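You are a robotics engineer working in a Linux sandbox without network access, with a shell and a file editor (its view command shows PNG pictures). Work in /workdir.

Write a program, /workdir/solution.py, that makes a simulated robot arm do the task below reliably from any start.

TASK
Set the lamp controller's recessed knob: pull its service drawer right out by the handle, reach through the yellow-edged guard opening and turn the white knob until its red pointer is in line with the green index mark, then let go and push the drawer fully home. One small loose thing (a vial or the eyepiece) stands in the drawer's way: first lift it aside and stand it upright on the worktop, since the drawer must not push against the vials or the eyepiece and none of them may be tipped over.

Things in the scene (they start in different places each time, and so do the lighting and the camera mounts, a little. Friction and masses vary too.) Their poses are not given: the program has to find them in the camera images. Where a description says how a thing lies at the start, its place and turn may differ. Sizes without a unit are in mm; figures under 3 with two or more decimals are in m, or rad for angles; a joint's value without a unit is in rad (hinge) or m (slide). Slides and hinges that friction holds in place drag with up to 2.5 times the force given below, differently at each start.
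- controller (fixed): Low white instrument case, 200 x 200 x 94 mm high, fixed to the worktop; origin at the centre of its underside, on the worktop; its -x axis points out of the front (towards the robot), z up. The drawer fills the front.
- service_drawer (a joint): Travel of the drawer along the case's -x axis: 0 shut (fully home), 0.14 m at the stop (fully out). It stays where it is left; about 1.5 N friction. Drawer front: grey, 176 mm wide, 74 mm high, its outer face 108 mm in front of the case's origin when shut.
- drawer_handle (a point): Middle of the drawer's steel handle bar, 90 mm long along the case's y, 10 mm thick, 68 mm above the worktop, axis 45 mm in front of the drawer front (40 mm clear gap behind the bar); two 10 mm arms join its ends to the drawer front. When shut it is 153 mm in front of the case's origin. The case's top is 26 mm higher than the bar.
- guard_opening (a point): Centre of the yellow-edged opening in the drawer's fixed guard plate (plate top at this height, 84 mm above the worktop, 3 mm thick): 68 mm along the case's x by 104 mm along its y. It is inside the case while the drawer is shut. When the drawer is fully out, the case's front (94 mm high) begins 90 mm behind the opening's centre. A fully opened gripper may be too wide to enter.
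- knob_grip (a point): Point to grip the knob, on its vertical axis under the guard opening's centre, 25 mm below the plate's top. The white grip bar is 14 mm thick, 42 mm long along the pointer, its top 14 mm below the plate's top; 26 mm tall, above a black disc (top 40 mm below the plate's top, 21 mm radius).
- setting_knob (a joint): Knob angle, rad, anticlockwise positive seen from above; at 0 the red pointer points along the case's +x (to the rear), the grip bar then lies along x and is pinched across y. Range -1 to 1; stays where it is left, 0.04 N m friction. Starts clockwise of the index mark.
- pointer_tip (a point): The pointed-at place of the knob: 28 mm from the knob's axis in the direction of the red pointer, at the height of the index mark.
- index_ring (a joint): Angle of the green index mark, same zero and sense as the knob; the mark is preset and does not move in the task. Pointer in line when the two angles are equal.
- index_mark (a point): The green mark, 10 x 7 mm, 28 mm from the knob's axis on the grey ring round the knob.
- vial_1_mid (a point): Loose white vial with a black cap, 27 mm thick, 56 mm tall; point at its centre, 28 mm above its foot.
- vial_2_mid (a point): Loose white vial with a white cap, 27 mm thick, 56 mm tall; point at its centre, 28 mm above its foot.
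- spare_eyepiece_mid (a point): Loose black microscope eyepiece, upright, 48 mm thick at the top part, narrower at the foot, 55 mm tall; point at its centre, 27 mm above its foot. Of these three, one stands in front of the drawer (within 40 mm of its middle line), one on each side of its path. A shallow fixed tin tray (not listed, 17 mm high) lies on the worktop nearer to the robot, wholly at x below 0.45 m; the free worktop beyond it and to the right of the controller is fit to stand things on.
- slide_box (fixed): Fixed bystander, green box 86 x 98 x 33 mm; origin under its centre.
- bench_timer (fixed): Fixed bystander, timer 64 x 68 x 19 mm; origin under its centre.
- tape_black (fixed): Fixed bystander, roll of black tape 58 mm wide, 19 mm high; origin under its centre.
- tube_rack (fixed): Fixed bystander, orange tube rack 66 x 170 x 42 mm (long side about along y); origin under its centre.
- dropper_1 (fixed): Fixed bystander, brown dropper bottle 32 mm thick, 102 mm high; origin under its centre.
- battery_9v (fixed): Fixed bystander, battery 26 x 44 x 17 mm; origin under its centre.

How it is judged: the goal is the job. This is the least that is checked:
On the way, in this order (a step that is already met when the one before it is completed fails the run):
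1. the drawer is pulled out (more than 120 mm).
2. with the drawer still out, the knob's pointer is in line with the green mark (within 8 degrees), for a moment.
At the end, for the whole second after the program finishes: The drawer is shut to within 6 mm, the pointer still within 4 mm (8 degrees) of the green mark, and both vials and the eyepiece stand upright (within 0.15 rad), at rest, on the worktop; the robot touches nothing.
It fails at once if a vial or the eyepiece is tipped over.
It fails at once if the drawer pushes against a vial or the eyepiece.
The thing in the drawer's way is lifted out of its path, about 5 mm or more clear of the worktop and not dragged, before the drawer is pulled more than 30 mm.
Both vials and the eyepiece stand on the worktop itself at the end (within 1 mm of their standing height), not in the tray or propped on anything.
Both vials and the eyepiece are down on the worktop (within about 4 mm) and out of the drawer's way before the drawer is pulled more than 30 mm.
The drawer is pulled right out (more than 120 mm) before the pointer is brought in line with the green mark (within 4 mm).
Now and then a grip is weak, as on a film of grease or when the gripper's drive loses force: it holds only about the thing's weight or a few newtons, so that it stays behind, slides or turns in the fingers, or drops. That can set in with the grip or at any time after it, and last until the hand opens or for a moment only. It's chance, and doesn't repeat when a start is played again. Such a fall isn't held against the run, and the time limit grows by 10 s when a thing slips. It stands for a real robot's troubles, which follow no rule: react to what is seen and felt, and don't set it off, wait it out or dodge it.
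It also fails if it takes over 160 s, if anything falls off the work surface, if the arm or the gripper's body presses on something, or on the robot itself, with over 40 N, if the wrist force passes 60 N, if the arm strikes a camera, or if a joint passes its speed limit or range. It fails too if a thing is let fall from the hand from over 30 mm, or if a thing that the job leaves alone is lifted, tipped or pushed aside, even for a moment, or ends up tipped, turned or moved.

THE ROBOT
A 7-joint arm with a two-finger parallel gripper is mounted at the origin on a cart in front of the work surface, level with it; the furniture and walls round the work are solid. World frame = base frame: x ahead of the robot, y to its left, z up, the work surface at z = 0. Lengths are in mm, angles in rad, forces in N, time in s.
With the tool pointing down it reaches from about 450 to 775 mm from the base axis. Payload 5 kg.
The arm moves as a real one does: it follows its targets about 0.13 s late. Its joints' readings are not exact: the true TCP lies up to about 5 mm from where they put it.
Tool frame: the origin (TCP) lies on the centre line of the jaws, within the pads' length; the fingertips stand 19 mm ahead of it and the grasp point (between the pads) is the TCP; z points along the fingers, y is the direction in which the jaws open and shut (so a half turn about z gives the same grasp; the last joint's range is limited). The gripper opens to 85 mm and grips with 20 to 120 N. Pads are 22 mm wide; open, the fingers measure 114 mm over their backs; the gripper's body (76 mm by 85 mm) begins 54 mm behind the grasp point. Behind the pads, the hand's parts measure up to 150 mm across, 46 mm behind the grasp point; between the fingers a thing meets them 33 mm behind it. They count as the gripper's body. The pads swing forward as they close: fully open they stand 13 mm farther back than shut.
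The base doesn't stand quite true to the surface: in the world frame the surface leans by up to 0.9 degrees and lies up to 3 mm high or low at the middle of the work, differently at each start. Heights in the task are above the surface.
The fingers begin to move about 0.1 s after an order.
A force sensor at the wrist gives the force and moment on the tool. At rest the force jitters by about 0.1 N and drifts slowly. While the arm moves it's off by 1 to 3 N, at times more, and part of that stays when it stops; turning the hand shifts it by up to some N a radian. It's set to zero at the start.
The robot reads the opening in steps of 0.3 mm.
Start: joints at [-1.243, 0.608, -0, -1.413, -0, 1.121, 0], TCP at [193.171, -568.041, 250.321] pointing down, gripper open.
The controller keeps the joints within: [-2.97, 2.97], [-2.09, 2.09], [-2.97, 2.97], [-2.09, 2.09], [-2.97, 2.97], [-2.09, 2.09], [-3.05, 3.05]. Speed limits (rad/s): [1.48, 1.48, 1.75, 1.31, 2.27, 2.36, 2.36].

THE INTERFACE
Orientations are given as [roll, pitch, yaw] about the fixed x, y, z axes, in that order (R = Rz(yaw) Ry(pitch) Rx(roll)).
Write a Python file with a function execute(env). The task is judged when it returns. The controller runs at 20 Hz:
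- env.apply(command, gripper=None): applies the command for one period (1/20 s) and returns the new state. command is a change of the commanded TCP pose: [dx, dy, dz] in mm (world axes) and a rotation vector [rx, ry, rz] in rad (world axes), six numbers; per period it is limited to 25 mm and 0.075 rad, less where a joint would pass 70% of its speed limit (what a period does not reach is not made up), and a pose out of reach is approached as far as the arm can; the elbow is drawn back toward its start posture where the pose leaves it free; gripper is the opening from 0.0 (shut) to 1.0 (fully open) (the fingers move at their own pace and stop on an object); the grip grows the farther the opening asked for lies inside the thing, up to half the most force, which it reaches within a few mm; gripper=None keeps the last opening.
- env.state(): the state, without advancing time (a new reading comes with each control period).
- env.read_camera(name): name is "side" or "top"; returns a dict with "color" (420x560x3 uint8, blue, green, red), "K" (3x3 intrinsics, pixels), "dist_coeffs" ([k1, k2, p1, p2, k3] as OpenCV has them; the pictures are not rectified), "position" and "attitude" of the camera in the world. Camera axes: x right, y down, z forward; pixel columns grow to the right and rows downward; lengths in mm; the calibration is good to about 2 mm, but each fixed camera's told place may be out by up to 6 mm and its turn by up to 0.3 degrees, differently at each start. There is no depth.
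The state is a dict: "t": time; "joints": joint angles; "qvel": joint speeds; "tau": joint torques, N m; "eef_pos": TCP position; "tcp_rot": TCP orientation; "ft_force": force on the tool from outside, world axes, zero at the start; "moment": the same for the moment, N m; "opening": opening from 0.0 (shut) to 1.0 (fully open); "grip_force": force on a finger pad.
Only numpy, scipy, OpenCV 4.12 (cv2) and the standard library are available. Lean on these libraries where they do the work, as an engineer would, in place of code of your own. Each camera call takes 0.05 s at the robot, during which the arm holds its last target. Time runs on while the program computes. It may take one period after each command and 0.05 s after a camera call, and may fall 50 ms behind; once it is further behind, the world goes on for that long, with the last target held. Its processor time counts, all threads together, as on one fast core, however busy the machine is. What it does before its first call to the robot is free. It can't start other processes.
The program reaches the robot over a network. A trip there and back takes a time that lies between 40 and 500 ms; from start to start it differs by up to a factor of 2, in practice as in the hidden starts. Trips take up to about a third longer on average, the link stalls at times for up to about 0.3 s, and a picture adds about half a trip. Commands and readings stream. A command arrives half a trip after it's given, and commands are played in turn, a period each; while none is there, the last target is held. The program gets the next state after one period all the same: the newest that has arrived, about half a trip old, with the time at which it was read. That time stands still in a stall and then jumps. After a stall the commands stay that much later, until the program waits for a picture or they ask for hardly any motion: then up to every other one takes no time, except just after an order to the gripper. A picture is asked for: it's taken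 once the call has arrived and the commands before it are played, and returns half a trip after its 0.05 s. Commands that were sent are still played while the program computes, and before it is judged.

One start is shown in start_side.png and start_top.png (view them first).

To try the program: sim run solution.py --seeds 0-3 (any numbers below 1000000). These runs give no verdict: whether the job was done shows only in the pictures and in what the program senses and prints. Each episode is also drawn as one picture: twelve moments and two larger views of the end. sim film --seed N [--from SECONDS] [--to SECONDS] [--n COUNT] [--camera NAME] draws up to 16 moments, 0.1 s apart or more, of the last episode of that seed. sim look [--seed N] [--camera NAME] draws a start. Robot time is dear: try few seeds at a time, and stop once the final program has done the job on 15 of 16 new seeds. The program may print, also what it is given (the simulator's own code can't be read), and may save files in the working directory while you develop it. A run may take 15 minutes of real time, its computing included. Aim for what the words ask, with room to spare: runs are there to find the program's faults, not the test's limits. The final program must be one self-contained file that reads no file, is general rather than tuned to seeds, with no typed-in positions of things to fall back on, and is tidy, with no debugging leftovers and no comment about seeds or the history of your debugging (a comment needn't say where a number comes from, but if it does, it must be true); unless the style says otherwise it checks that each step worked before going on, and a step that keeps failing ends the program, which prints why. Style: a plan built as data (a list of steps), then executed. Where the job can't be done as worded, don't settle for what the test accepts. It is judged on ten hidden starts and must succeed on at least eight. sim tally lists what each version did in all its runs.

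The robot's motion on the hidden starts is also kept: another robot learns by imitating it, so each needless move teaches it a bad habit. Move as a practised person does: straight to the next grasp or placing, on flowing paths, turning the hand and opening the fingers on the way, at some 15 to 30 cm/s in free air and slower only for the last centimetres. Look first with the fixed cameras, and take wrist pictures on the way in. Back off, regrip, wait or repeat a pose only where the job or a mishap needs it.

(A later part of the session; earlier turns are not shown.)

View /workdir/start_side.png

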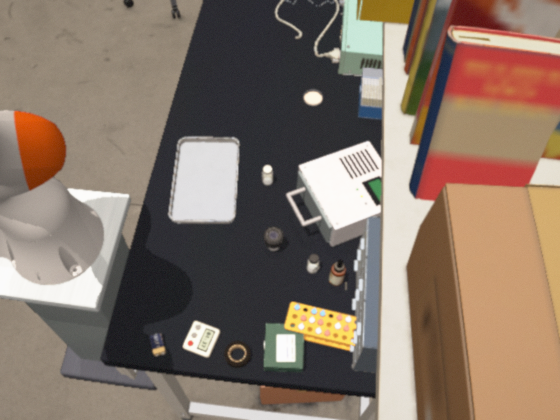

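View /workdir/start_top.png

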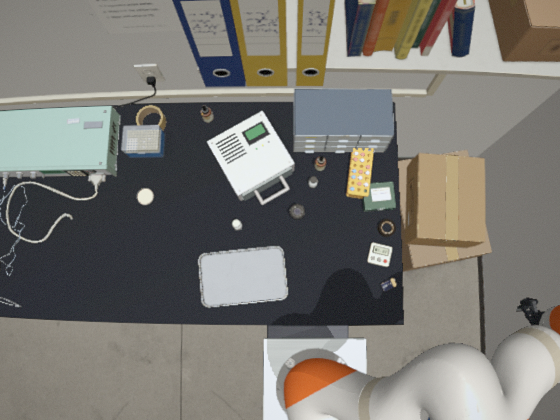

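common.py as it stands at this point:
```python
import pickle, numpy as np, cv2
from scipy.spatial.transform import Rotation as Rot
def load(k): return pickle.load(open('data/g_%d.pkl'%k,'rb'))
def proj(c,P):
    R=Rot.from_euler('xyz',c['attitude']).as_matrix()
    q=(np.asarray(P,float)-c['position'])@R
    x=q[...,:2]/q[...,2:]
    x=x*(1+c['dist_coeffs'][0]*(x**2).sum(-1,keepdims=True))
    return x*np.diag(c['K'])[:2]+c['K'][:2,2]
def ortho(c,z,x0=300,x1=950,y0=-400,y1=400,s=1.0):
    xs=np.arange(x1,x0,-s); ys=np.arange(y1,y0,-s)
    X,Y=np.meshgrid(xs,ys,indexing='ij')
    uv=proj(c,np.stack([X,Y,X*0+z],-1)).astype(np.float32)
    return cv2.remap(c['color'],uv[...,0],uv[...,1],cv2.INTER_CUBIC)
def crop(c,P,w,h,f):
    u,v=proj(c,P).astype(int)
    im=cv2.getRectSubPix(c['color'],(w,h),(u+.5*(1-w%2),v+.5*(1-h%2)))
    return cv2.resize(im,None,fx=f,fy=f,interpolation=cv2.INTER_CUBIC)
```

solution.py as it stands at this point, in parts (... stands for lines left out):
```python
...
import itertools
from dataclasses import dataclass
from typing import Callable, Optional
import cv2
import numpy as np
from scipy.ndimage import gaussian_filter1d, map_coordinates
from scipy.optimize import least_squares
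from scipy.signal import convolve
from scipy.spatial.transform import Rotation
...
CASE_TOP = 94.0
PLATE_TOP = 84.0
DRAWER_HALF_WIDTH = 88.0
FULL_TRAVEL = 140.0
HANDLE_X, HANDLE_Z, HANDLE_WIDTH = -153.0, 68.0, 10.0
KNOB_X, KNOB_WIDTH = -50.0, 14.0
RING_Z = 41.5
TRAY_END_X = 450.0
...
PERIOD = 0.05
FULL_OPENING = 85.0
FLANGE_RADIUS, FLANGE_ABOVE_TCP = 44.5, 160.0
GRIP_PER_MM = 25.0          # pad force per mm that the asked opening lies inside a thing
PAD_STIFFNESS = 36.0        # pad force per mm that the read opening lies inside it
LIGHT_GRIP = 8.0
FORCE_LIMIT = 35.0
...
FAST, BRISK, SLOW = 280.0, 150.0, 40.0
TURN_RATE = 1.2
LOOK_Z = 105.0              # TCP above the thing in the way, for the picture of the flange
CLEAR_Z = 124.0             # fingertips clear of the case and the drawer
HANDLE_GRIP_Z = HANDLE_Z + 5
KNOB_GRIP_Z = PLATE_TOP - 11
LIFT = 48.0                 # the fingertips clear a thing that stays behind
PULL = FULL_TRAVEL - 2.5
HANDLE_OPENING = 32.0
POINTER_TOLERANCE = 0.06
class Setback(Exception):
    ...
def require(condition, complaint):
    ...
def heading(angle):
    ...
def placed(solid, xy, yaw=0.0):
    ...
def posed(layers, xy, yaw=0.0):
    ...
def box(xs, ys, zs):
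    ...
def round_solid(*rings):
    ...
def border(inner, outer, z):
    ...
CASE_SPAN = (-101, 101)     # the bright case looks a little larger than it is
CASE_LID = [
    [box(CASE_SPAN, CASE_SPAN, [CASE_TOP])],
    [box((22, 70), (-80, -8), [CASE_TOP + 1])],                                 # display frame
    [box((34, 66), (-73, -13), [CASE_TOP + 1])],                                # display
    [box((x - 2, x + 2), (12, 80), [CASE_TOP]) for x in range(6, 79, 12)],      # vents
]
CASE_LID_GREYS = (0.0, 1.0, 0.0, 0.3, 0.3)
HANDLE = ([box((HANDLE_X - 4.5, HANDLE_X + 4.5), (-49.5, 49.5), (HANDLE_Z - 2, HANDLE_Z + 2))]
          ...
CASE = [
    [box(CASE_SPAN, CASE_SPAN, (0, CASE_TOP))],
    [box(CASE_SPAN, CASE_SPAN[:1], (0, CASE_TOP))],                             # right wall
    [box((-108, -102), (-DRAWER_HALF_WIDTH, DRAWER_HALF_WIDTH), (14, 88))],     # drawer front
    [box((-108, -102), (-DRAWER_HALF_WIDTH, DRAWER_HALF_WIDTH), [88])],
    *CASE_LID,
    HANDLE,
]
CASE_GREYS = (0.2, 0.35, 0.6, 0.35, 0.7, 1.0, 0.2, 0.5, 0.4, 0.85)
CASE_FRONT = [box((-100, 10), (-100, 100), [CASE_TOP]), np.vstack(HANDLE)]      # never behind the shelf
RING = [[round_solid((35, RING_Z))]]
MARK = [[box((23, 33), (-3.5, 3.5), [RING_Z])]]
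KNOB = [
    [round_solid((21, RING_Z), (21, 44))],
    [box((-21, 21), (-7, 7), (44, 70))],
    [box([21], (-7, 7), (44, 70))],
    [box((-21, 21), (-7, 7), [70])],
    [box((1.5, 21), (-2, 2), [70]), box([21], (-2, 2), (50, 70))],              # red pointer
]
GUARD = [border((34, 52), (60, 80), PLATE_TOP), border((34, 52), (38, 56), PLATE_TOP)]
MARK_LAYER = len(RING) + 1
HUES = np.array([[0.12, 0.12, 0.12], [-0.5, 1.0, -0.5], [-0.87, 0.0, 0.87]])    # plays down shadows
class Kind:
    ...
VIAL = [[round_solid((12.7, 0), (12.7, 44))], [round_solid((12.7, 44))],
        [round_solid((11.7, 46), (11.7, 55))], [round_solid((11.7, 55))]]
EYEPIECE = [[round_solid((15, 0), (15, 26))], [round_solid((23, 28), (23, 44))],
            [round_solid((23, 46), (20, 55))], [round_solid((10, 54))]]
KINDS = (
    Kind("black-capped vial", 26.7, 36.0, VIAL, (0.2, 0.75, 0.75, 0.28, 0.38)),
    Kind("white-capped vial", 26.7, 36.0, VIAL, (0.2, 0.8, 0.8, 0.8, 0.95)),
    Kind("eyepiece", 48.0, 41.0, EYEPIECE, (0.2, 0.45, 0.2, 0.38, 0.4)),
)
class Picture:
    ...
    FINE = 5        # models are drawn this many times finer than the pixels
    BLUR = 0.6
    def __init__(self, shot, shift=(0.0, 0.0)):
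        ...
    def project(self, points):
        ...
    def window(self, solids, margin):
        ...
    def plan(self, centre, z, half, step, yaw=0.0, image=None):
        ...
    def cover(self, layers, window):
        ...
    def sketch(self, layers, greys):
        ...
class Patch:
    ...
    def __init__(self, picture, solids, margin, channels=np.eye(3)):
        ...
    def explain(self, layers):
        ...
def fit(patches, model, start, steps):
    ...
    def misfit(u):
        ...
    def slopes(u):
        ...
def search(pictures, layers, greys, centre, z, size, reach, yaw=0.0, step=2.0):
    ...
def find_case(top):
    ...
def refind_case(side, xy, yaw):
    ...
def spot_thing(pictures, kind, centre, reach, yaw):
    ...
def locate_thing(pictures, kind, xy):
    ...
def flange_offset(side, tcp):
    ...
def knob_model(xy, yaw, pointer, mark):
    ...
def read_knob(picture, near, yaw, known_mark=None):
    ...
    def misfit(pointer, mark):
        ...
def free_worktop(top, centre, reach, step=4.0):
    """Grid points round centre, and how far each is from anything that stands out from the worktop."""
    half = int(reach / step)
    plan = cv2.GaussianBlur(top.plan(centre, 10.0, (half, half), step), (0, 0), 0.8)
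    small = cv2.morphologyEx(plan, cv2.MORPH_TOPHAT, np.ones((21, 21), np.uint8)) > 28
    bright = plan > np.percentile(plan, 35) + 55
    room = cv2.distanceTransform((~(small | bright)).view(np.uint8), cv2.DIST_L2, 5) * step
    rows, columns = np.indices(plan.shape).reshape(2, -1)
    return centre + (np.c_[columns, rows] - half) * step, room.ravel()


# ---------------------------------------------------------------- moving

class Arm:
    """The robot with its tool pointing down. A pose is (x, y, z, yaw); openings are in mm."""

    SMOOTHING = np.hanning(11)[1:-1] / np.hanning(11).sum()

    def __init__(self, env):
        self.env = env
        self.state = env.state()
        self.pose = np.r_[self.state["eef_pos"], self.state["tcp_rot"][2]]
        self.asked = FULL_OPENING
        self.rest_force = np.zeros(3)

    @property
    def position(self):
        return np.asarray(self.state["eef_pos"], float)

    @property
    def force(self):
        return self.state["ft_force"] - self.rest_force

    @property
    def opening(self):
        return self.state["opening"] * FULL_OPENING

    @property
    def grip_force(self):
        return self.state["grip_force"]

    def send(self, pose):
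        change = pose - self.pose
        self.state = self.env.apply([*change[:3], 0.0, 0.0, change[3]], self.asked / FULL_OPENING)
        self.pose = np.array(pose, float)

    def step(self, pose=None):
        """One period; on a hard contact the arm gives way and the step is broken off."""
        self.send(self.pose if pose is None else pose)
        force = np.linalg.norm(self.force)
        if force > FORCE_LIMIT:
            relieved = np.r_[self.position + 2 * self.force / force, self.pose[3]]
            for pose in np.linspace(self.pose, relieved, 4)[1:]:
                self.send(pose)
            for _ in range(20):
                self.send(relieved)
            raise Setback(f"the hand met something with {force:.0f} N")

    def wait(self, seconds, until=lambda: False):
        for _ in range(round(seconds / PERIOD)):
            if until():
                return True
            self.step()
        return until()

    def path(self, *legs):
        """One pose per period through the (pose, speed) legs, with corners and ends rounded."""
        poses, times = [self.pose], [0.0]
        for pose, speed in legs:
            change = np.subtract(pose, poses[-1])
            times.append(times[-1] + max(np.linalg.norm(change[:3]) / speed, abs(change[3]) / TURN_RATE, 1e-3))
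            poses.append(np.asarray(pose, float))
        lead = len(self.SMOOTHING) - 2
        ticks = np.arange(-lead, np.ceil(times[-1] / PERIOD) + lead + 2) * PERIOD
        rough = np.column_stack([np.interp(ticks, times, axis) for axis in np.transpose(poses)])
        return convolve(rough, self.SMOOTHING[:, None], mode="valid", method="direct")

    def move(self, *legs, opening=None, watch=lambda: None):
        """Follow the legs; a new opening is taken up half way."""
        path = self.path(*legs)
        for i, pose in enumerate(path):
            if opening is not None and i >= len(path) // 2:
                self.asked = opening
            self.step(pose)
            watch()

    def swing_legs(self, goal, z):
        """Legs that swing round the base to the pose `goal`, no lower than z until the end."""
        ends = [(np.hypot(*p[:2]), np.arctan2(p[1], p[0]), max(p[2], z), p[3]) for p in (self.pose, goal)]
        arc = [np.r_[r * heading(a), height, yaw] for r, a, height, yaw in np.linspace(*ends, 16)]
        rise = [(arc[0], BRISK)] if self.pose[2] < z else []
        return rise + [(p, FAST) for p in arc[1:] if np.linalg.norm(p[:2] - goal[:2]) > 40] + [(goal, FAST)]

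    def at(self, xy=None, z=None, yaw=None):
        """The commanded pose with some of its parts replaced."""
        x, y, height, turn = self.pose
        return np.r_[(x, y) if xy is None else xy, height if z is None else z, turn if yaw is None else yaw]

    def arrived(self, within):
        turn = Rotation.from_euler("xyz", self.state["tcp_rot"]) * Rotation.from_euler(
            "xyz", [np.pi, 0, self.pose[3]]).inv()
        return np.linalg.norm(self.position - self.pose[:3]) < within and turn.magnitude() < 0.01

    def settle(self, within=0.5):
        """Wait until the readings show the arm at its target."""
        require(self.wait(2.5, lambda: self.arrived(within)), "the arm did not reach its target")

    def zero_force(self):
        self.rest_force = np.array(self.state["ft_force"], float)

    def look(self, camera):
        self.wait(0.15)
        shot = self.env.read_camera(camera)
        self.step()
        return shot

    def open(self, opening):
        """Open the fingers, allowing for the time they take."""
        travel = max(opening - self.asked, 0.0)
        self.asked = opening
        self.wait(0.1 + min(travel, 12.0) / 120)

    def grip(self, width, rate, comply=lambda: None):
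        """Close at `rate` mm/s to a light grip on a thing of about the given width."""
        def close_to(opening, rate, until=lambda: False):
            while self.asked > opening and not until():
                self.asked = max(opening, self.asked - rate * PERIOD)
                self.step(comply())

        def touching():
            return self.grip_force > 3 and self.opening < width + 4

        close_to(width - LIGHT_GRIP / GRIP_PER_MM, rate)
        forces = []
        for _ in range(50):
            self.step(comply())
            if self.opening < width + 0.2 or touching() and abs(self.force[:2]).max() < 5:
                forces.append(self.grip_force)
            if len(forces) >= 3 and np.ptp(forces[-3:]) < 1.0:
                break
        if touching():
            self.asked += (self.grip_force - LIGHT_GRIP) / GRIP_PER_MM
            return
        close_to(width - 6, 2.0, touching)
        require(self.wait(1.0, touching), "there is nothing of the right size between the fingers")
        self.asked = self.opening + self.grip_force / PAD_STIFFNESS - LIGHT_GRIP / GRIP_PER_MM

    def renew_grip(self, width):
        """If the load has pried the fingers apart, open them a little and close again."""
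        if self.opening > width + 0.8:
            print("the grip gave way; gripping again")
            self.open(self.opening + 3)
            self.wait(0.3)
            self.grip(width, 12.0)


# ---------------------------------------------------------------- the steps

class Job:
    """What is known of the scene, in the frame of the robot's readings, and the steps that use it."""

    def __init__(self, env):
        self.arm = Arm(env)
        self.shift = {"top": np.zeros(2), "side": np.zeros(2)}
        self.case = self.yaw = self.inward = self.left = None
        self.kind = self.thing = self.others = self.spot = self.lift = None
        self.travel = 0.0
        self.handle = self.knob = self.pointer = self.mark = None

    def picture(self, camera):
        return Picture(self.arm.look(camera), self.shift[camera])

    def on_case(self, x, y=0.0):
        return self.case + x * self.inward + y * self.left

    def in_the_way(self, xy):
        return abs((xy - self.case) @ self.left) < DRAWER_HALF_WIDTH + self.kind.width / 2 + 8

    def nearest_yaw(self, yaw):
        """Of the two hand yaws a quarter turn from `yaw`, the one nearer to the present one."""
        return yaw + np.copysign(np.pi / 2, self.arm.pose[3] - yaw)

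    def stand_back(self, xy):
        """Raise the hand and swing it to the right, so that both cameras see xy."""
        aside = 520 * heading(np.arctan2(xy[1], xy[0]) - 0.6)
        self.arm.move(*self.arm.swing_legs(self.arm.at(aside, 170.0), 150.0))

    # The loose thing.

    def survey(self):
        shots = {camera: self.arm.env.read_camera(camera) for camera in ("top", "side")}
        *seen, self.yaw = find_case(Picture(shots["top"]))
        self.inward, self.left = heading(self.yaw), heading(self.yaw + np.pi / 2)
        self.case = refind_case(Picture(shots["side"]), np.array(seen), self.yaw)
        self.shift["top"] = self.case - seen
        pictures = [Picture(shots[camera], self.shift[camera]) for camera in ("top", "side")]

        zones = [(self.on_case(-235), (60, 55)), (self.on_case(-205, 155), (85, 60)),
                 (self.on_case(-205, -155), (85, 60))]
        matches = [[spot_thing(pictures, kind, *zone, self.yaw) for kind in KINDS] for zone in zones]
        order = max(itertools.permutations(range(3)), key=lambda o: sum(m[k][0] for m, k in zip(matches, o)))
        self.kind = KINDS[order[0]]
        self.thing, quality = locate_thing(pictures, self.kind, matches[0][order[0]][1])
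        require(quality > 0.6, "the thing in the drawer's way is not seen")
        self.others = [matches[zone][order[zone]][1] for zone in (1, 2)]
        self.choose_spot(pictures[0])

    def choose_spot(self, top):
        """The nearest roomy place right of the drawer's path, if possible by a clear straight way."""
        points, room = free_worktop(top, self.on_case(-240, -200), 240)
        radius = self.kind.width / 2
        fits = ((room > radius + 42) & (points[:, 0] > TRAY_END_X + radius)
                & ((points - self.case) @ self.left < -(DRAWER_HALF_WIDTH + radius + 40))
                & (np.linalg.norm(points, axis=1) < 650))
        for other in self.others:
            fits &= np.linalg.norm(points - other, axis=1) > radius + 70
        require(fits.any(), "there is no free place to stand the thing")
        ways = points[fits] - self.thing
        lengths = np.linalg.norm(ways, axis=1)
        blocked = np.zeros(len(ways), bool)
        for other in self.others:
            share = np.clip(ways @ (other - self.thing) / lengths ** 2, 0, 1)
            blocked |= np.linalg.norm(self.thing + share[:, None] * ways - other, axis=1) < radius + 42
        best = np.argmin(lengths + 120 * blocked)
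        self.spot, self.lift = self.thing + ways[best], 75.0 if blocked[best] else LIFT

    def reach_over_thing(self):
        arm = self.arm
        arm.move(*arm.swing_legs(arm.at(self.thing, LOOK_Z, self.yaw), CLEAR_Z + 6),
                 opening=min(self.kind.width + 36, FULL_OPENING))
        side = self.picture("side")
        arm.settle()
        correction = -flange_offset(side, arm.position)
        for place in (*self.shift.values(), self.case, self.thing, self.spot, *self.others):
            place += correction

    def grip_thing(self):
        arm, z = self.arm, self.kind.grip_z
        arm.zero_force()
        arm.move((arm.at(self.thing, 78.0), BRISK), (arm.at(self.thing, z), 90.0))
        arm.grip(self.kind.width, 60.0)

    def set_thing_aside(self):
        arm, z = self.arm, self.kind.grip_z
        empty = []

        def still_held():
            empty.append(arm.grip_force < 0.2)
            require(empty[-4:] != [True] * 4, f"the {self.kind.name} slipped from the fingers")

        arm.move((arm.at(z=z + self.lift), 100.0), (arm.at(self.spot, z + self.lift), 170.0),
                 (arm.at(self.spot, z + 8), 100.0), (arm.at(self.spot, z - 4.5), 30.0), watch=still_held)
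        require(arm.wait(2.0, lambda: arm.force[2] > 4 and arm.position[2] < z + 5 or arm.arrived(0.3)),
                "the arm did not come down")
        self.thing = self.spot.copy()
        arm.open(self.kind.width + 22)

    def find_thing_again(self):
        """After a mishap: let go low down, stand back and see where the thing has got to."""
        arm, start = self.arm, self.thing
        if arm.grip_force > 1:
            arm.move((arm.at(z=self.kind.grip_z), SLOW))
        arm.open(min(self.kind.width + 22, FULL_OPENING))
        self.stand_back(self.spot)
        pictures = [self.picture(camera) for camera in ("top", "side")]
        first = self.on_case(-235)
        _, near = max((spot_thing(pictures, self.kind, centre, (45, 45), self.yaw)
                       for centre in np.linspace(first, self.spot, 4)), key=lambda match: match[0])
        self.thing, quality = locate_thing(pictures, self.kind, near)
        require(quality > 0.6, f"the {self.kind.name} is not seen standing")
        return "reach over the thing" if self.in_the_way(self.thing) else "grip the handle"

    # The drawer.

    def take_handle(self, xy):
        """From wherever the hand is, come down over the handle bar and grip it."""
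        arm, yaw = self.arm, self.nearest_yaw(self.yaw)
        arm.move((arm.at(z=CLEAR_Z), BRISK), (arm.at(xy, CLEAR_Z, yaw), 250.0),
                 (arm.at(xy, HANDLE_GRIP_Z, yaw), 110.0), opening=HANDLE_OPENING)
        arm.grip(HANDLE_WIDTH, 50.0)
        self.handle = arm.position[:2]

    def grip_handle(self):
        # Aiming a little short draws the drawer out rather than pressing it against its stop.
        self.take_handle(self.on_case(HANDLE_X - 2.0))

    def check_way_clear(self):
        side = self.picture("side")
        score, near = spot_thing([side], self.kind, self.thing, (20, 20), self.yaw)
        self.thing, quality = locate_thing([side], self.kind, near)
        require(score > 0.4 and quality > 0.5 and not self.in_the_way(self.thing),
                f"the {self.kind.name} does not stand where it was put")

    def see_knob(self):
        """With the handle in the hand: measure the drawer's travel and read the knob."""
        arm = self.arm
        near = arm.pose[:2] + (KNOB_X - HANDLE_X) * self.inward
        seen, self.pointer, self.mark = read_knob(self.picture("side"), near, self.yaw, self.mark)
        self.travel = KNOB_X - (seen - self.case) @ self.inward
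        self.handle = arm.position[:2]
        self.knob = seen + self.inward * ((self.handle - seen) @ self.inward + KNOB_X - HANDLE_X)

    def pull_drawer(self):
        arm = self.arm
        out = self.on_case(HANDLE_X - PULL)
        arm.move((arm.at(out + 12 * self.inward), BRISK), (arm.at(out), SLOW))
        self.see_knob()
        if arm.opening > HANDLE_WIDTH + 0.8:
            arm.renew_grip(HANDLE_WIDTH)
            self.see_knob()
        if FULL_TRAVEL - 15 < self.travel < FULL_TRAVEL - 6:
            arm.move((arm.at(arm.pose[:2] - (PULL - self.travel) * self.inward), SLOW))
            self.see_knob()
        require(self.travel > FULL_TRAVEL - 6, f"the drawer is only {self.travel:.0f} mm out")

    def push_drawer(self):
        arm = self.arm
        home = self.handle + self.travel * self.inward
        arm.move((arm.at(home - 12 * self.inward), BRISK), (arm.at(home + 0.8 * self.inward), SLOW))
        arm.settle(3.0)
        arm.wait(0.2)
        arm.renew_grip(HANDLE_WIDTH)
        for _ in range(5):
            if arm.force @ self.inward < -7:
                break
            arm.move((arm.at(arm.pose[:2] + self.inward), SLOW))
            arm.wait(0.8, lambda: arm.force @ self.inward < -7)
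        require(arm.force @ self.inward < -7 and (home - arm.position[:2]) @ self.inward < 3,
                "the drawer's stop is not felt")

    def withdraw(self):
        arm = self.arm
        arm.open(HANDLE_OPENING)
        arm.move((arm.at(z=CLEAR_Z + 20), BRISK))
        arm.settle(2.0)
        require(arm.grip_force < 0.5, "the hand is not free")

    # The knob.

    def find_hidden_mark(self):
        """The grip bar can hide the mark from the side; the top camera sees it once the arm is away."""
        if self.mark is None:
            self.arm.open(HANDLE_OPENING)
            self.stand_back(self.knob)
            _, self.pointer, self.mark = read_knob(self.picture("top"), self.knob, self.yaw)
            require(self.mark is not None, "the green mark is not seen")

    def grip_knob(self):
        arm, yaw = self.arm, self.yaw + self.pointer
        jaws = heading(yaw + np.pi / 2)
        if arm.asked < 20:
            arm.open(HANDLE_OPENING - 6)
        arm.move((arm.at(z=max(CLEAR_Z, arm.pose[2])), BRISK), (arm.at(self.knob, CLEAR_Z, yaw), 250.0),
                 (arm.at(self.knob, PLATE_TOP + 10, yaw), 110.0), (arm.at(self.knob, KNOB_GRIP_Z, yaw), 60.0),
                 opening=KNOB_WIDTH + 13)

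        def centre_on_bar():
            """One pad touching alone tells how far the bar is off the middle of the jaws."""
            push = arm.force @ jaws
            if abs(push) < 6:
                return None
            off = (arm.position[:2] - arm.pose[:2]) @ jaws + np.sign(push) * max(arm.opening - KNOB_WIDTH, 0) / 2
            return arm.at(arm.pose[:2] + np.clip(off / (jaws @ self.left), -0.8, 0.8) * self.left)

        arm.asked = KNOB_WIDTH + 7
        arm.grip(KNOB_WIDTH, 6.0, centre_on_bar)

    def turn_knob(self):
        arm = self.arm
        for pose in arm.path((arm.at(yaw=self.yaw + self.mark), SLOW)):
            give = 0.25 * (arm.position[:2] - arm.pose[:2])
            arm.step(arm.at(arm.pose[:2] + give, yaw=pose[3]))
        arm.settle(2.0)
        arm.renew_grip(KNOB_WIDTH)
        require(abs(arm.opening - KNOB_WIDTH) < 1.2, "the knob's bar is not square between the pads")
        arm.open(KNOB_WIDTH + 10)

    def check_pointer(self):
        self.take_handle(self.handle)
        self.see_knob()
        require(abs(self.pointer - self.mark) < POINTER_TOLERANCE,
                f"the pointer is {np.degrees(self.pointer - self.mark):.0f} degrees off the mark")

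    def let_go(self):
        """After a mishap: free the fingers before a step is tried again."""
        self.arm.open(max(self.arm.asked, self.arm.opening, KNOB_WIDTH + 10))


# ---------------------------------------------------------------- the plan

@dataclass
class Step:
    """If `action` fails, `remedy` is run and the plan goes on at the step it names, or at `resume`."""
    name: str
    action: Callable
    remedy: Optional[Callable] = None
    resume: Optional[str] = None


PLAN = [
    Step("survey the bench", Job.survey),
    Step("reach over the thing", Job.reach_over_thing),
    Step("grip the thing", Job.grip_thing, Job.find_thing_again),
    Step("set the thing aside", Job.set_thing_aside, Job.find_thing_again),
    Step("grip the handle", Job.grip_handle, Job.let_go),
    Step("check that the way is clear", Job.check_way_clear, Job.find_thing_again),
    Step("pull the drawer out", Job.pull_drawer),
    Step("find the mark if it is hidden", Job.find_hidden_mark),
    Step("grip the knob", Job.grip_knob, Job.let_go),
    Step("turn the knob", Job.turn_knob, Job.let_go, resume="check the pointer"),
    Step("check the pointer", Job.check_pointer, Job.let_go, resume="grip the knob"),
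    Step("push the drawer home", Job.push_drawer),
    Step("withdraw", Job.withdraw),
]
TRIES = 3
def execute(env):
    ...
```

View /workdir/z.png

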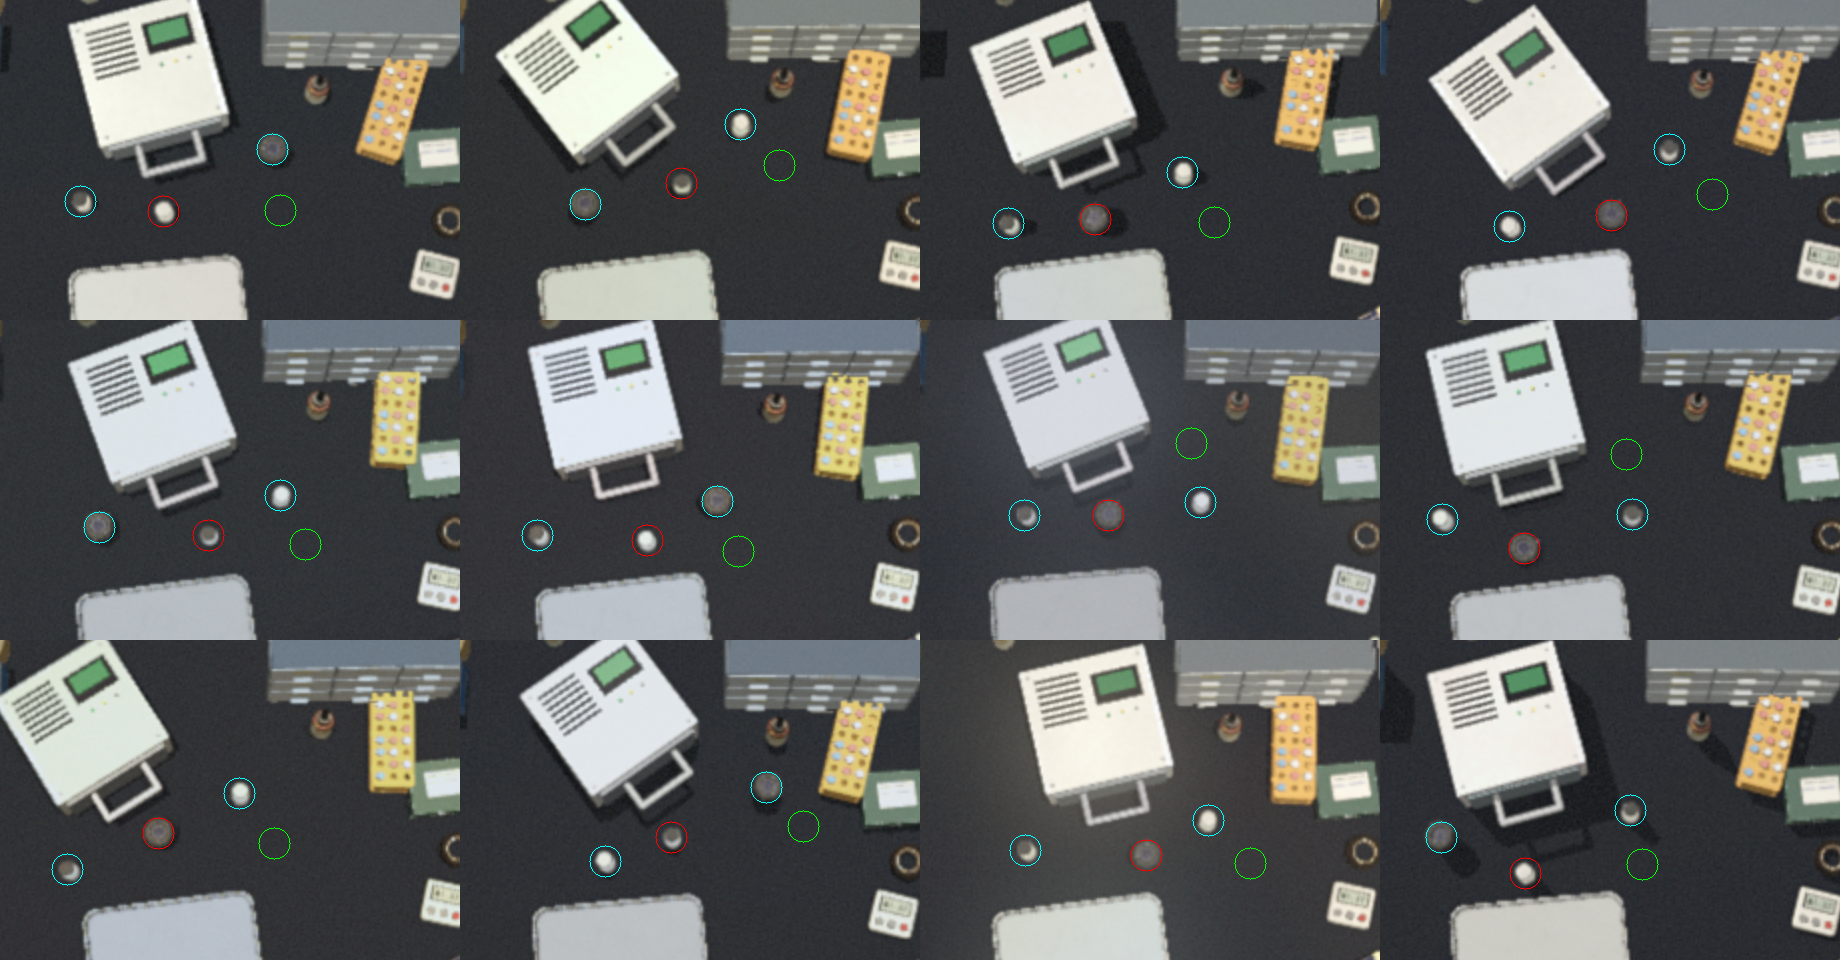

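```bash
cd /workdir; python3 - <<'E'
s=open('solution.py').read()
s=s.replace("""                & (np.linalg.norm(points, axis=1) < 650))""","""                & ((points - self.case) @ self.inward < HANDLE_X - radius - 25)
                & (np.linalg.norm(points, axis=1) < 600))""").replace("> radius + 70","> radius + 80")
open('solution.py','w').write(s)
E
cat > dev.py <<'E'
import sys, pickle, numpy as np
sys.path.insert(0,'/workdir')
import solution as S
TRUTH=True
np.set_printoptions(precision=2,suppress=True,linewidth=200)
class Env:
    def __init__(s,e): s.e=e;s.log=[];s.pics=[];s.tag='';s.job=None
    def state(s): return s.e.state()
    def apply(s,c,g=None):
        r=s.e.apply(c,g);s.log.append((s.tag,s.job.arm.pose+np.r_[c[:3],c[5]],g*85,r));return r
    def read_camera(s,n):
        r=s.e.read_camera(n);s.pics.append((s.tag,n,r,s.job.arm.pose.copy(),s.job.shift[n].copy()));return r
def execute(env):
    E=Env(env);info={}
    def truth(j):
        j.stand_back(j.knob)
        r=S.read_knob(j.picture('top'),j.knob,j.yaw);print('   TOP',np.array(r[1:],float)*57.3,r[0]-j.knob)
    if TRUTH: S.PLAN.insert([s.name for s in S.PLAN].index('check the pointer'),S.Step('truth',truth))
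    def wrap(st):
        a=st.action
        def f(j):
            E.job=j;E.tag=st.name;n=len(E.log);th=None if j.thing is None else j.spot.copy()
            try: a(j)
            finally:
                L=E.log[n:];F=max([np.linalg.norm(l[3]['ft_force']) for l in L]+[0]);x=''
                if 'survey' in st.name: x=(j.kind.name,round(j.yaw,2),j.thing,j.spot,j.lift)
                if 'reach' in st.name: x=j.shift['side']
                if 'clear' in st.name: x=('seen-put',np.array([(j.thing-th)@j.inward,(j.thing-th)@j.left]))
                if 'pull' in st.name or 'pointer' in st.name: x=(np.array([j.travel,j.pointer*57.3,(j.mark or np.nan)*57.3]),'handle by cam - by hand %.2f'%((j.on_case(S.HANDLE_X-j.travel)-j.handle)@j.inward))
                if 'the knob' in st.name: d=j.arm.position[:2]-j.knob;x=np.array([d@j.inward,d@j.left])
                if 'push' in st.name: x='%.2f'%((j.arm.position[:2]-j.handle)@j.inward-j.travel)
                if L or x: print('%5.1f %-16s F%3.0f w%5.1f g%4.1f'%(j.arm.state['t'],st.name[:16],F,j.arm.opening,j.arm.grip_force),x)
                info.update({k:v for k,v in vars(j).items() if k not in('arm','kind')})
        st.action=f
    for st in S.PLAN: wrap(st)
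    try: S.execute(E)
    finally:
        k='data/r_%d.pkl'%(E.pics[0][2]['position'][0]*100);print(k);pickle.dump((E.log,E.pics,info),open(k,'wb'))
E
sim run dev.py --seeds 1-2
```

```text
seed 1: stopped at 23.28 s: the program stopped with an error, or used up its computing time (23.28 s, 0.12 s of it while the program computed)
  peaks (forces smoothed over 0.04 s; joint_speed as a share of its limit): {'wrist_N': 28.91, 'joint_speed': 0.56}
  printed:
    Traceback (most recent call last):
      File "/workdir/dev.py", line 36, in execute
        try: S.execute(E)
             ~~~~~~~~~^^^
      File "/workdir/solution.py", line 785, in execute
        step.action(job)
        ~~~~~~~~~~~^^^^^
      File "/workdir/dev.py", line 23, in f
        try: a(j)
             ~^^^
      File "/workdir/solution.py", line 724, in grip_knob
        arm.grip(KNOB_WIDTH, 6.0, centre_on_bar)
        ~~~~~~~~^^^^^^^^^^^^^^^^^^^^^^^^^^^^^^^^
      File "/workdir/solution.py", line 490, in grip
        close_to(width - LIGHT_GRIP / GRIP_PER_MM, rate)
        ~~~~~~~~^^^^^^^^^^^^^^^^^^^^^^^^^^^^^^^^^^^^^^^^
      File "/workdir/solution.py", line 485, in close_to
        self.step(comply())
                  ~~~~~~^^
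      File "/workdir/solution.py", line 717, in centre_on_bar
        push = arm.force @ jaws
               ~~~~~~~~~~^~~~~~
    ValueError: matmul: Input operand 1 has a mismatch in its core dimension 0, with gufunc signature (n?,k),(k,m?)->(n?,m?) (size 2 is different from 3)
      0.0 survey the bench F  0 w 85.1 g 0.0 ('black-capped vial', np.float64(0.65), array([545.16, 135.5 ]), array([567.12, -20.49]), 48.0)
      6.2 reach over the t F  4 w 62.7 g 0.0 [-2.35  4.71]
      9.4 grip the thing   F  3 w 26.3 g 4.3 
     12.7 set the thing as F 27 w 26.3 g13.7 
     16.8 grip the handle  F 30 w  9.8 g 4.3 
     17.8 check that the w F  3 w  9.8 g 6.8 ('seen-put', array([-0.13,  0.21]))
     20.5 pull the drawer  F 15 w  9.8 g 7.8 (array([139.14, -24.04,  41.49]), 'handle by cam - by hand -2.44')
     23.0 grip the knob    F 15 w 26.9 g 0.0 [-0.72 -0.04]
    data/r_31063.pkl
seed 2: stopped at 24.90 s: the program stopped with an error, or used up its computing time (24.9 s, 0.14 s of it while the program computed)
  peaks (forces smoothed over 0.04 s; joint_speed as a share of its limit): {'wrist_N': 15.9, 'joint_speed': 0.6}
  printed:
    Traceback (most recent call last):
      File "/workdir/dev.py", line 36, in execute
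        try: S.execute(E)
             ~~~~~~~~~^^^
      File "/workdir/solution.py", line 785, in execute
        step.action(job)
        ~~~~~~~~~~~^^^^^
      File "/workdir/dev.py", line 23, in f
        try: a(j)
             ~^^^
      File "/workdir/solution.py", line 724, in grip_knob
        arm.grip(KNOB_WIDTH, 6.0, centre_on_bar)
        ~~~~~~~~^^^^^^^^^^^^^^^^^^^^^^^^^^^^^^^^
      File "/workdir/solution.py", line 490, in grip
        close_to(width - LIGHT_GRIP / GRIP_PER_MM, rate)
        ~~~~~~~~^^^^^^^^^^^^^^^^^^^^^^^^^^^^^^^^^^^^^^^^
      File "/workdir/solution.py", line 485, in close_to
        self.step(comply())
                  ~~~~~~^^
      File "/workdir/solution.py", line 717, in centre_on_bar
        push = arm.force @ jaws
               ~~~~~~~~~~^~~~~~
    ValueError: matmul: Input operand 1 has a mismatch in its core dimension 0, with gufunc signature (n?,k),(k,m?)->(n?,m?) (size 2 is different from 3)
      0.0 survey the bench F  0 w 85.1 g 0.0 ('eyepiece', np.float64(0.35), array([489.19, 210.28]), array([474.18,  10.87]), 48.0)
      5.6 reach over the t F  3 w 84.0 g 0.0 [-3.79 -4.75]
      8.6 grip the thing   F  2 w 47.0 g 3.2 
     12.0 set the thing as F 16 w 46.7 g 7.4 
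     15.9 grip the handle  F 16 w  9.8 g 4.5 
     16.7 check that the w F  2 w  9.8 g 6.8 ('seen-put', array([-1.8 , -1.06]))
     19.0 pull the drawer  F 12 w  9.8 g 6.3 (array([138.64, -23.79,    nan]), 'handle by cam - by hand -1.10')
     22.0 find the mark if F 11 w 31.9 g 0.0 
     24.7 grip the knob    F  2 w 26.9 g 0.0 [-0.04 -0.07]
    data/r_27303.pkl
seed 1 drawn, picture: /workdir/pics/film_17_1.png
seed 2 drawn, picture: /workdir/pics/film_17_2.png
2 run
```

```bash
cd /workdir; cat > lg.py <<'E'
import pickle,numpy as np,sys
np.set_printoptions(precision=2,suppress=True,linewidth=200)
log,p,i=pickle.load(open('data/r_%s.pkl'%sys.argv[1],'rb'))
for t,c,w,s in log[::int(sys.argv[4]) if len(sys.argv)>4 else 1]:
    if float(sys.argv[2])<=s['t']<=float(sys.argv[3]): print(t[:14],round(s['t'],2),c,round(w,2),'|',s['eef_pos'],s['ft_force'].round(1),round(s['opening']*85,1),round(s['grip_force'],1))
E
python3 lg.py 31063 8.3 10.0; echo; python3 lg.py 31063 12.2 13.4;echo;  python3 lg.py 31063 19.2 21.4 2
cat > kn.py <<'E'
import pickle,numpy as np,sys,cv2,solution as S
from common import crop
rows=[]
for k in sys.argv[1:]:
    log,p,i=pickle.load(open('data/r_%s.pkl'%k,'rb'))
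    r=[crop(c,[*i['knob'],65],60,60,6) for t,n,c,pose,sh in p if t[:4] in('pull','find','trut') or 'pointer' in t][:5]
    rows.append(np.hstack(r+[r[0]*0]*(5-len(r))))
cv2.imwrite('z.png',np.vstack(rows))
E
python3 kn.py 31063 27303
```

View /workdir/z.png

```text
grip the thing 8.32 [542.81 140.2   36.     0.65] 26.38 | [542.81 140.2   36.  ] [0.2 1.3 0.1] 39.6 0.0
grip the thing 8.37 [542.81 140.2   36.     0.65] 26.38 | [542.81 140.2   36.  ] [0.1 1.3 0.4] 36.7 0.0
grip the thing 8.38 [542.81 140.2   36.     0.65] 26.38 | [542.81 140.2   36.  ] [0.3 1.3 0.3] 36.1 0.0
grip the thing 8.43 [542.81 140.2   36.     0.65] 26.38 | [542.81 140.2   36.  ] [0.3 1.5 0.2] 33.1 0.0
grip the thing 8.51 [542.81 140.2   36.     0.65] 26.38 | [542.81 140.21  36.  ] [-0.2  1.7  0.5] 28.4 0.0
grip the thing 8.55 [542.81 140.2   36.     0.65] 26.38 | [542.8  140.21  36.  ] [0.2 1.5 0. ] 26.6 0.3
grip the thing 8.6 [542.81 140.2   36.     0.65] 26.38 | [542.82 140.21  36.  ] [0.1 1.5 0.4] 26.3 2.8
grip the thing 8.65 [542.81 140.2   36.     0.65] 26.38 | [542.81 140.2   36.  ] [0.2 1.4 0.2] 26.3 2.8
grip the thing 8.7 [542.81 140.2   36.     0.65] 26.38 | [542.81 140.2   36.  ] [0.1 1.5 0.3] 26.3 2.8
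grip the thing 8.75 [542.81 140.2   36.     0.65] 26.28 | [542.81 140.2   36.  ] [0.2 1.4 0.4] 26.3 2.8
grip the thing 8.8 [542.81 140.2   36.     0.65] 26.18 | [542.81 140.2   36.  ] [-0.   1.5  0.1] 26.3 2.8
grip the thing 8.86 [542.81 140.2   36.     0.65] 26.08 | [542.8  140.21  35.99] [0.  1.4 0.1] 26.3 2.8
grip the thing 8.92 [542.81 140.2   36.     0.65] 25.98 | [542.8  140.21  35.99] [-0.   1.5  0.1] 26.3 2.8
grip the thing 8.97 [542.81 140.2   36.     0.65] 25.88 | [542.8  140.21  35.99] [0.2 1.4 0.3] 26.3 2.8
grip the thing 9.01 [542.81 140.2   36.     0.65] 25.78 | [542.8  140.2   35.99] [0.  1.4 0.1] 26.3 2.8
grip the thing 9.06 [542.81 140.2   36.     0.65] 25.68 | [542.79 140.21  35.99] [0.  1.4 0.1] 26.3 2.8
grip the thing 9.1 [542.81 140.2   36.     0.65] 25.58 | [542.8  140.22  35.99] [0.  1.5 0.1] 26.3 2.8
grip the thing 9.15 [542.81 140.2   36.     0.65] 25.48 | [542.8  140.2   35.99] [0.3 1.5 0.1] 26.3 2.8
grip the thing 9.21 [542.81 140.2   36.     0.65] 25.38 | [542.8 140.2  36. ] [0.  1.4 0. ] 26.3 2.8
grip the thing 9.26 [542.81 140.2   36.     0.65] 25.28 | [542.8  140.21  35.99] [0.1 1.5 0.2] 26.3 2.8
grip the thing 9.32 [542.81 140.2   36.     0.65] 25.18 | [542.8  140.21  35.99] [ 0.   1.5 -0.1] 26.3 2.8
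grip the thing 9.36 [542.81 140.2   36.     0.65] 25.08 | [542.79 140.21  35.99] [ 0.1  1.4 -0.1] 26.3 2.8
grip the thing 9.38 [542.81 140.2   36.     0.65] 24.98 | [542.8  140.2   35.99] [-0.   1.4 -0. ] 26.3 2.8
grip the thing 9.43 [542.81 140.2   36.     0.65] 24.88 | [542.8  140.2   35.99] [0.2 1.5 0.1] 26.3 4.3
set the thing  9.49 [542.81 140.2   36.1    0.65] 26.11 | [542.8  140.21  36.  ] [0.  1.5 0.3] 26.3 6.0
set the thing  9.57 [542.81 140.2   36.54   0.65] 26.11 | [542.8 140.2  36. ] [0.1 1.3 0.8] 26.3 9.4
set the thing  9.62 [542.81 140.2   37.63   0.65] 26.11 | [542.8 140.2  36. ] [-0.   1.6  1.1] 26.0 11.3
set the thing  9.67 [542.81 140.2   39.63   0.65] 26.11 | [542.8  140.2   36.01] [-0.   1.5  1.2] 26.0 13.2
set the thing  9.72 [542.81 140.2   42.63   0.65] 26.11 | [542.8  140.21  36.02] [-0.   1.4  1.6] 26.0 15.2
set the thing  9.77 [542.81 140.2   46.54   0.65] 26.11 | [542.81 140.21  36.03] [-0.1  1.4  1.8] 26.0 17.2
set the thing  9.82 [542.81 140.2   51.1    0.65] 26.11 | [542.82 140.21  36.03] [-0.2  1.5  1.9] 26.0 19.2
set the thing  9.87 [542.81 140.2   56.     0.65] 26.11 | [542.82 140.22  36.03] [-0.3  1.3  2.1] 25.7 21.3
set the thing  9.92 [542.81 140.2   61.     0.65] 26.11 | [542.82 140.21  36.04] [-0.5  1.2  2.3] 25.7 23.4
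set the thing  9.97 [542.82 140.14  65.96   0.65] 26.11 | [542.83 140.21  36.05] [-0.5  1.3  2.5] 25.7 25.5

set the thing  12.24 [564.77 -15.78  31.5    0.65] 26.11 | [564.7  -15.77  43.05] [-0.1  1.8 -0.7] 26.0 10.1
set the thing  12.29 [564.77 -15.78  31.5    0.65] 26.11 | [564.7  -15.78  40.89] [ 0.2  1.5 -0.5] 26.0 10.1
set the thing  12.36 [564.77 -15.78  31.5    0.65] 26.11 | [564.72 -15.78  38.49] [ 0.2  1.4 -0.9] 26.0 10.1
set the thing  12.41 [564.77 -15.78  31.5    0.65] 26.11 | [564.72 -15.78  36.91] [-0.1  1.4 -0.4] 26.0 10.1
set the thing  12.45 [564.77 -15.78  31.5    0.65] 26.11 | [564.72 -15.78  35.72] [-1.   0.6 10.4] 26.0 11.4
set the thing  12.5 [564.77 -15.78  31.5    0.65] 48.7 | [564.97 -15.82  34.85] [-3.6  2.  24.6] 26.3 12.6
set the thing  12.55 [564.77 -15.78  31.5    0.65] 48.7 | [565.08 -15.77  34.  ] [-3.5  2.3 25.1] 26.3 13.0
set the thing  12.62 [564.77 -15.78  31.5    0.65] 48.7 | [565.14 -15.73  33.1 ] [-3.6  2.9 26. ] 26.3 13.5
set the thing  12.67 [564.77 -15.78  31.5    0.65] 48.7 | [565.17 -15.71  32.66] [-3.8  3.2 26.6] 26.3 13.7
grip the handl 12.68 [564.77 -15.78  31.64   0.65] 48.7 | [565.18 -15.7   32.57] [-3.8  3.1 26.6] 26.3 13.8
grip the handl 12.73 [564.77 -15.78  32.3    0.65] 48.7 | [565.19 -15.69  32.36] [-4.   3.1 26.9] 26.3 13.9
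grip the handl 12.82 [564.77 -15.78  33.95   0.65] 48.7 | [565.22 -15.69  32.26] [-4.4  3.1 29.1] 26.3 14.1
grip the handl 12.87 [564.77 -15.78  36.95   0.65] 48.7 | [565.24 -15.69  32.25] [-4.4  3.1 29.1] 26.3 14.1
grip the handl 12.88 [564.77 -15.78  41.45   0.65] 48.7 | [565.24 -15.69  32.25] [-4.3  3.1 29.3] 26.3 14.1
grip the handl 12.93 [564.77 -15.78  47.3    0.65] 48.7 | [565.24 -15.7   32.23] [-4.4  3.2 28.7] 26.3 14.1
grip the handl 13.01 [564.77 -15.78  54.14   0.65] 48.7 | [565.25 -15.69  32.24] [-4.5  3.  28.9] 26.3 14.1
grip the handl 13.07 [564.77 -15.78  61.5    0.65] 48.7 | [565.24 -15.7   32.23] [-4.3  3.  29. ] 26.3 14.1
grip the handl 13.12 [564.77 -15.78  69.     0.65] 48.7 | [565.25 -15.69  32.23] [-4.3  3.1 29. ] 26.3 14.1
grip the handl 13.16 [564.77 -15.78  76.5    0.65] 48.7 | [565.26 -15.7   32.18] [0.6 1.8 0.4] 27.5 0.0
grip the handl 13.21 [564.77 -15.78  84.     0.65] 48.7 | [564.92 -15.77  31.71] [-0.5  1.7  0.6] 34.6 0.0
grip the handl 13.27 [564.77 -15.78  91.5    0.65] 48.7 | [564.79 -15.79  31.55] [-0.   2.   0.3] 43.2 0.0
grip the handl 13.32 [564.79 -15.68  98.9    0.65] 48.7 | [564.77 -15.79  31.53] [-0.1  1.9  0.5] 48.5 0.0
grip the handl 13.36 [564.87 -15.18 105.92   0.64] 48.7 | [564.74 -15.78  31.62] [0.1 1.7 0.3] 48.8 0.0

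pull the drawe 19.21 [488.06 105.37  73.    -0.92] 9.53 | [537.98 142.68  73.4 ] [ 3.6  0.3 10.2] 9.8 7.5
pull the drawe 19.35 [487.74 105.13  73.    -0.92] 9.53 | [521.29 129.89  73.47] [ 4.3 -0.2 13.2] 9.8 7.8
pull the drawe 19.45 [487.73 105.11  73.    -0.92] 9.53 | [510.4  121.55  73.5 ] [ 4.3 -2.  13.5] 9.8 7.8
pull the drawe 19.52 [487.73 105.11  73.    -0.92] 9.53 | [503.61 116.38  73.47] [ 4.4 -2.6 12.4] 9.8 7.8
grip the knob 20.52 [487.73 105.11  73.    -0.92] 26.0 | [488.82 104.97  73.51] [ 7.9 -3.3 12.7] 9.8 7.8
grip the knob 20.62 [487.73 105.11  73.    -0.92] 26.0 | [488.82 104.98  73.51] [ 7.7 -3.5 12.7] 9.8 7.8
grip the knob 20.73 [487.73 105.11  73.14  -0.92] 26.0 | [488.81 104.98  73.51] [ 7.8 -3.5 12.8] 9.8 7.8
grip the knob 20.83 [487.73 105.11  75.45  -0.92] 26.0 | [488.82 104.98  73.51] [ 7.7 -3.6 12.7] 9.8 7.8
grip the knob 20.9 [487.73 105.11  82.95  -0.92] 26.0 | [488.82 104.99  73.51] [ 7.9 -3.6 12.7] 9.8 7.8
grip the knob 21.02 [487.74 105.13  95.61  -0.92] 26.0 | [488.82 104.98  73.52] [ 7.7 -3.6 12.7] 9.8 7.8
grip the knob 21.13 [488.37 105.61 109.37  -0.91] 26.0 | [488.81 105.01  73.51] [ 7.7 -3.2 12.8] 9.8 7.8
grip the knob 21.23 [491.35 107.91 119.15  -0.87] 26.0 | [487.87 105.1   73.1 ] [ 0.3  0.2 -0.4] 19.2 0.0
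grip the knob 21.32 [497.53 112.68 123.33  -0.78] 26.0 | [487.73 105.12  73.02] [0.3 0.4 0.1] 26.0 0.0
grip the knob 21.38 [505.71 119.   124.    -0.67] 26.0 | [487.69 105.11  73.15] [ 0.4  0.2 -0.3] 26.0 0.0
```

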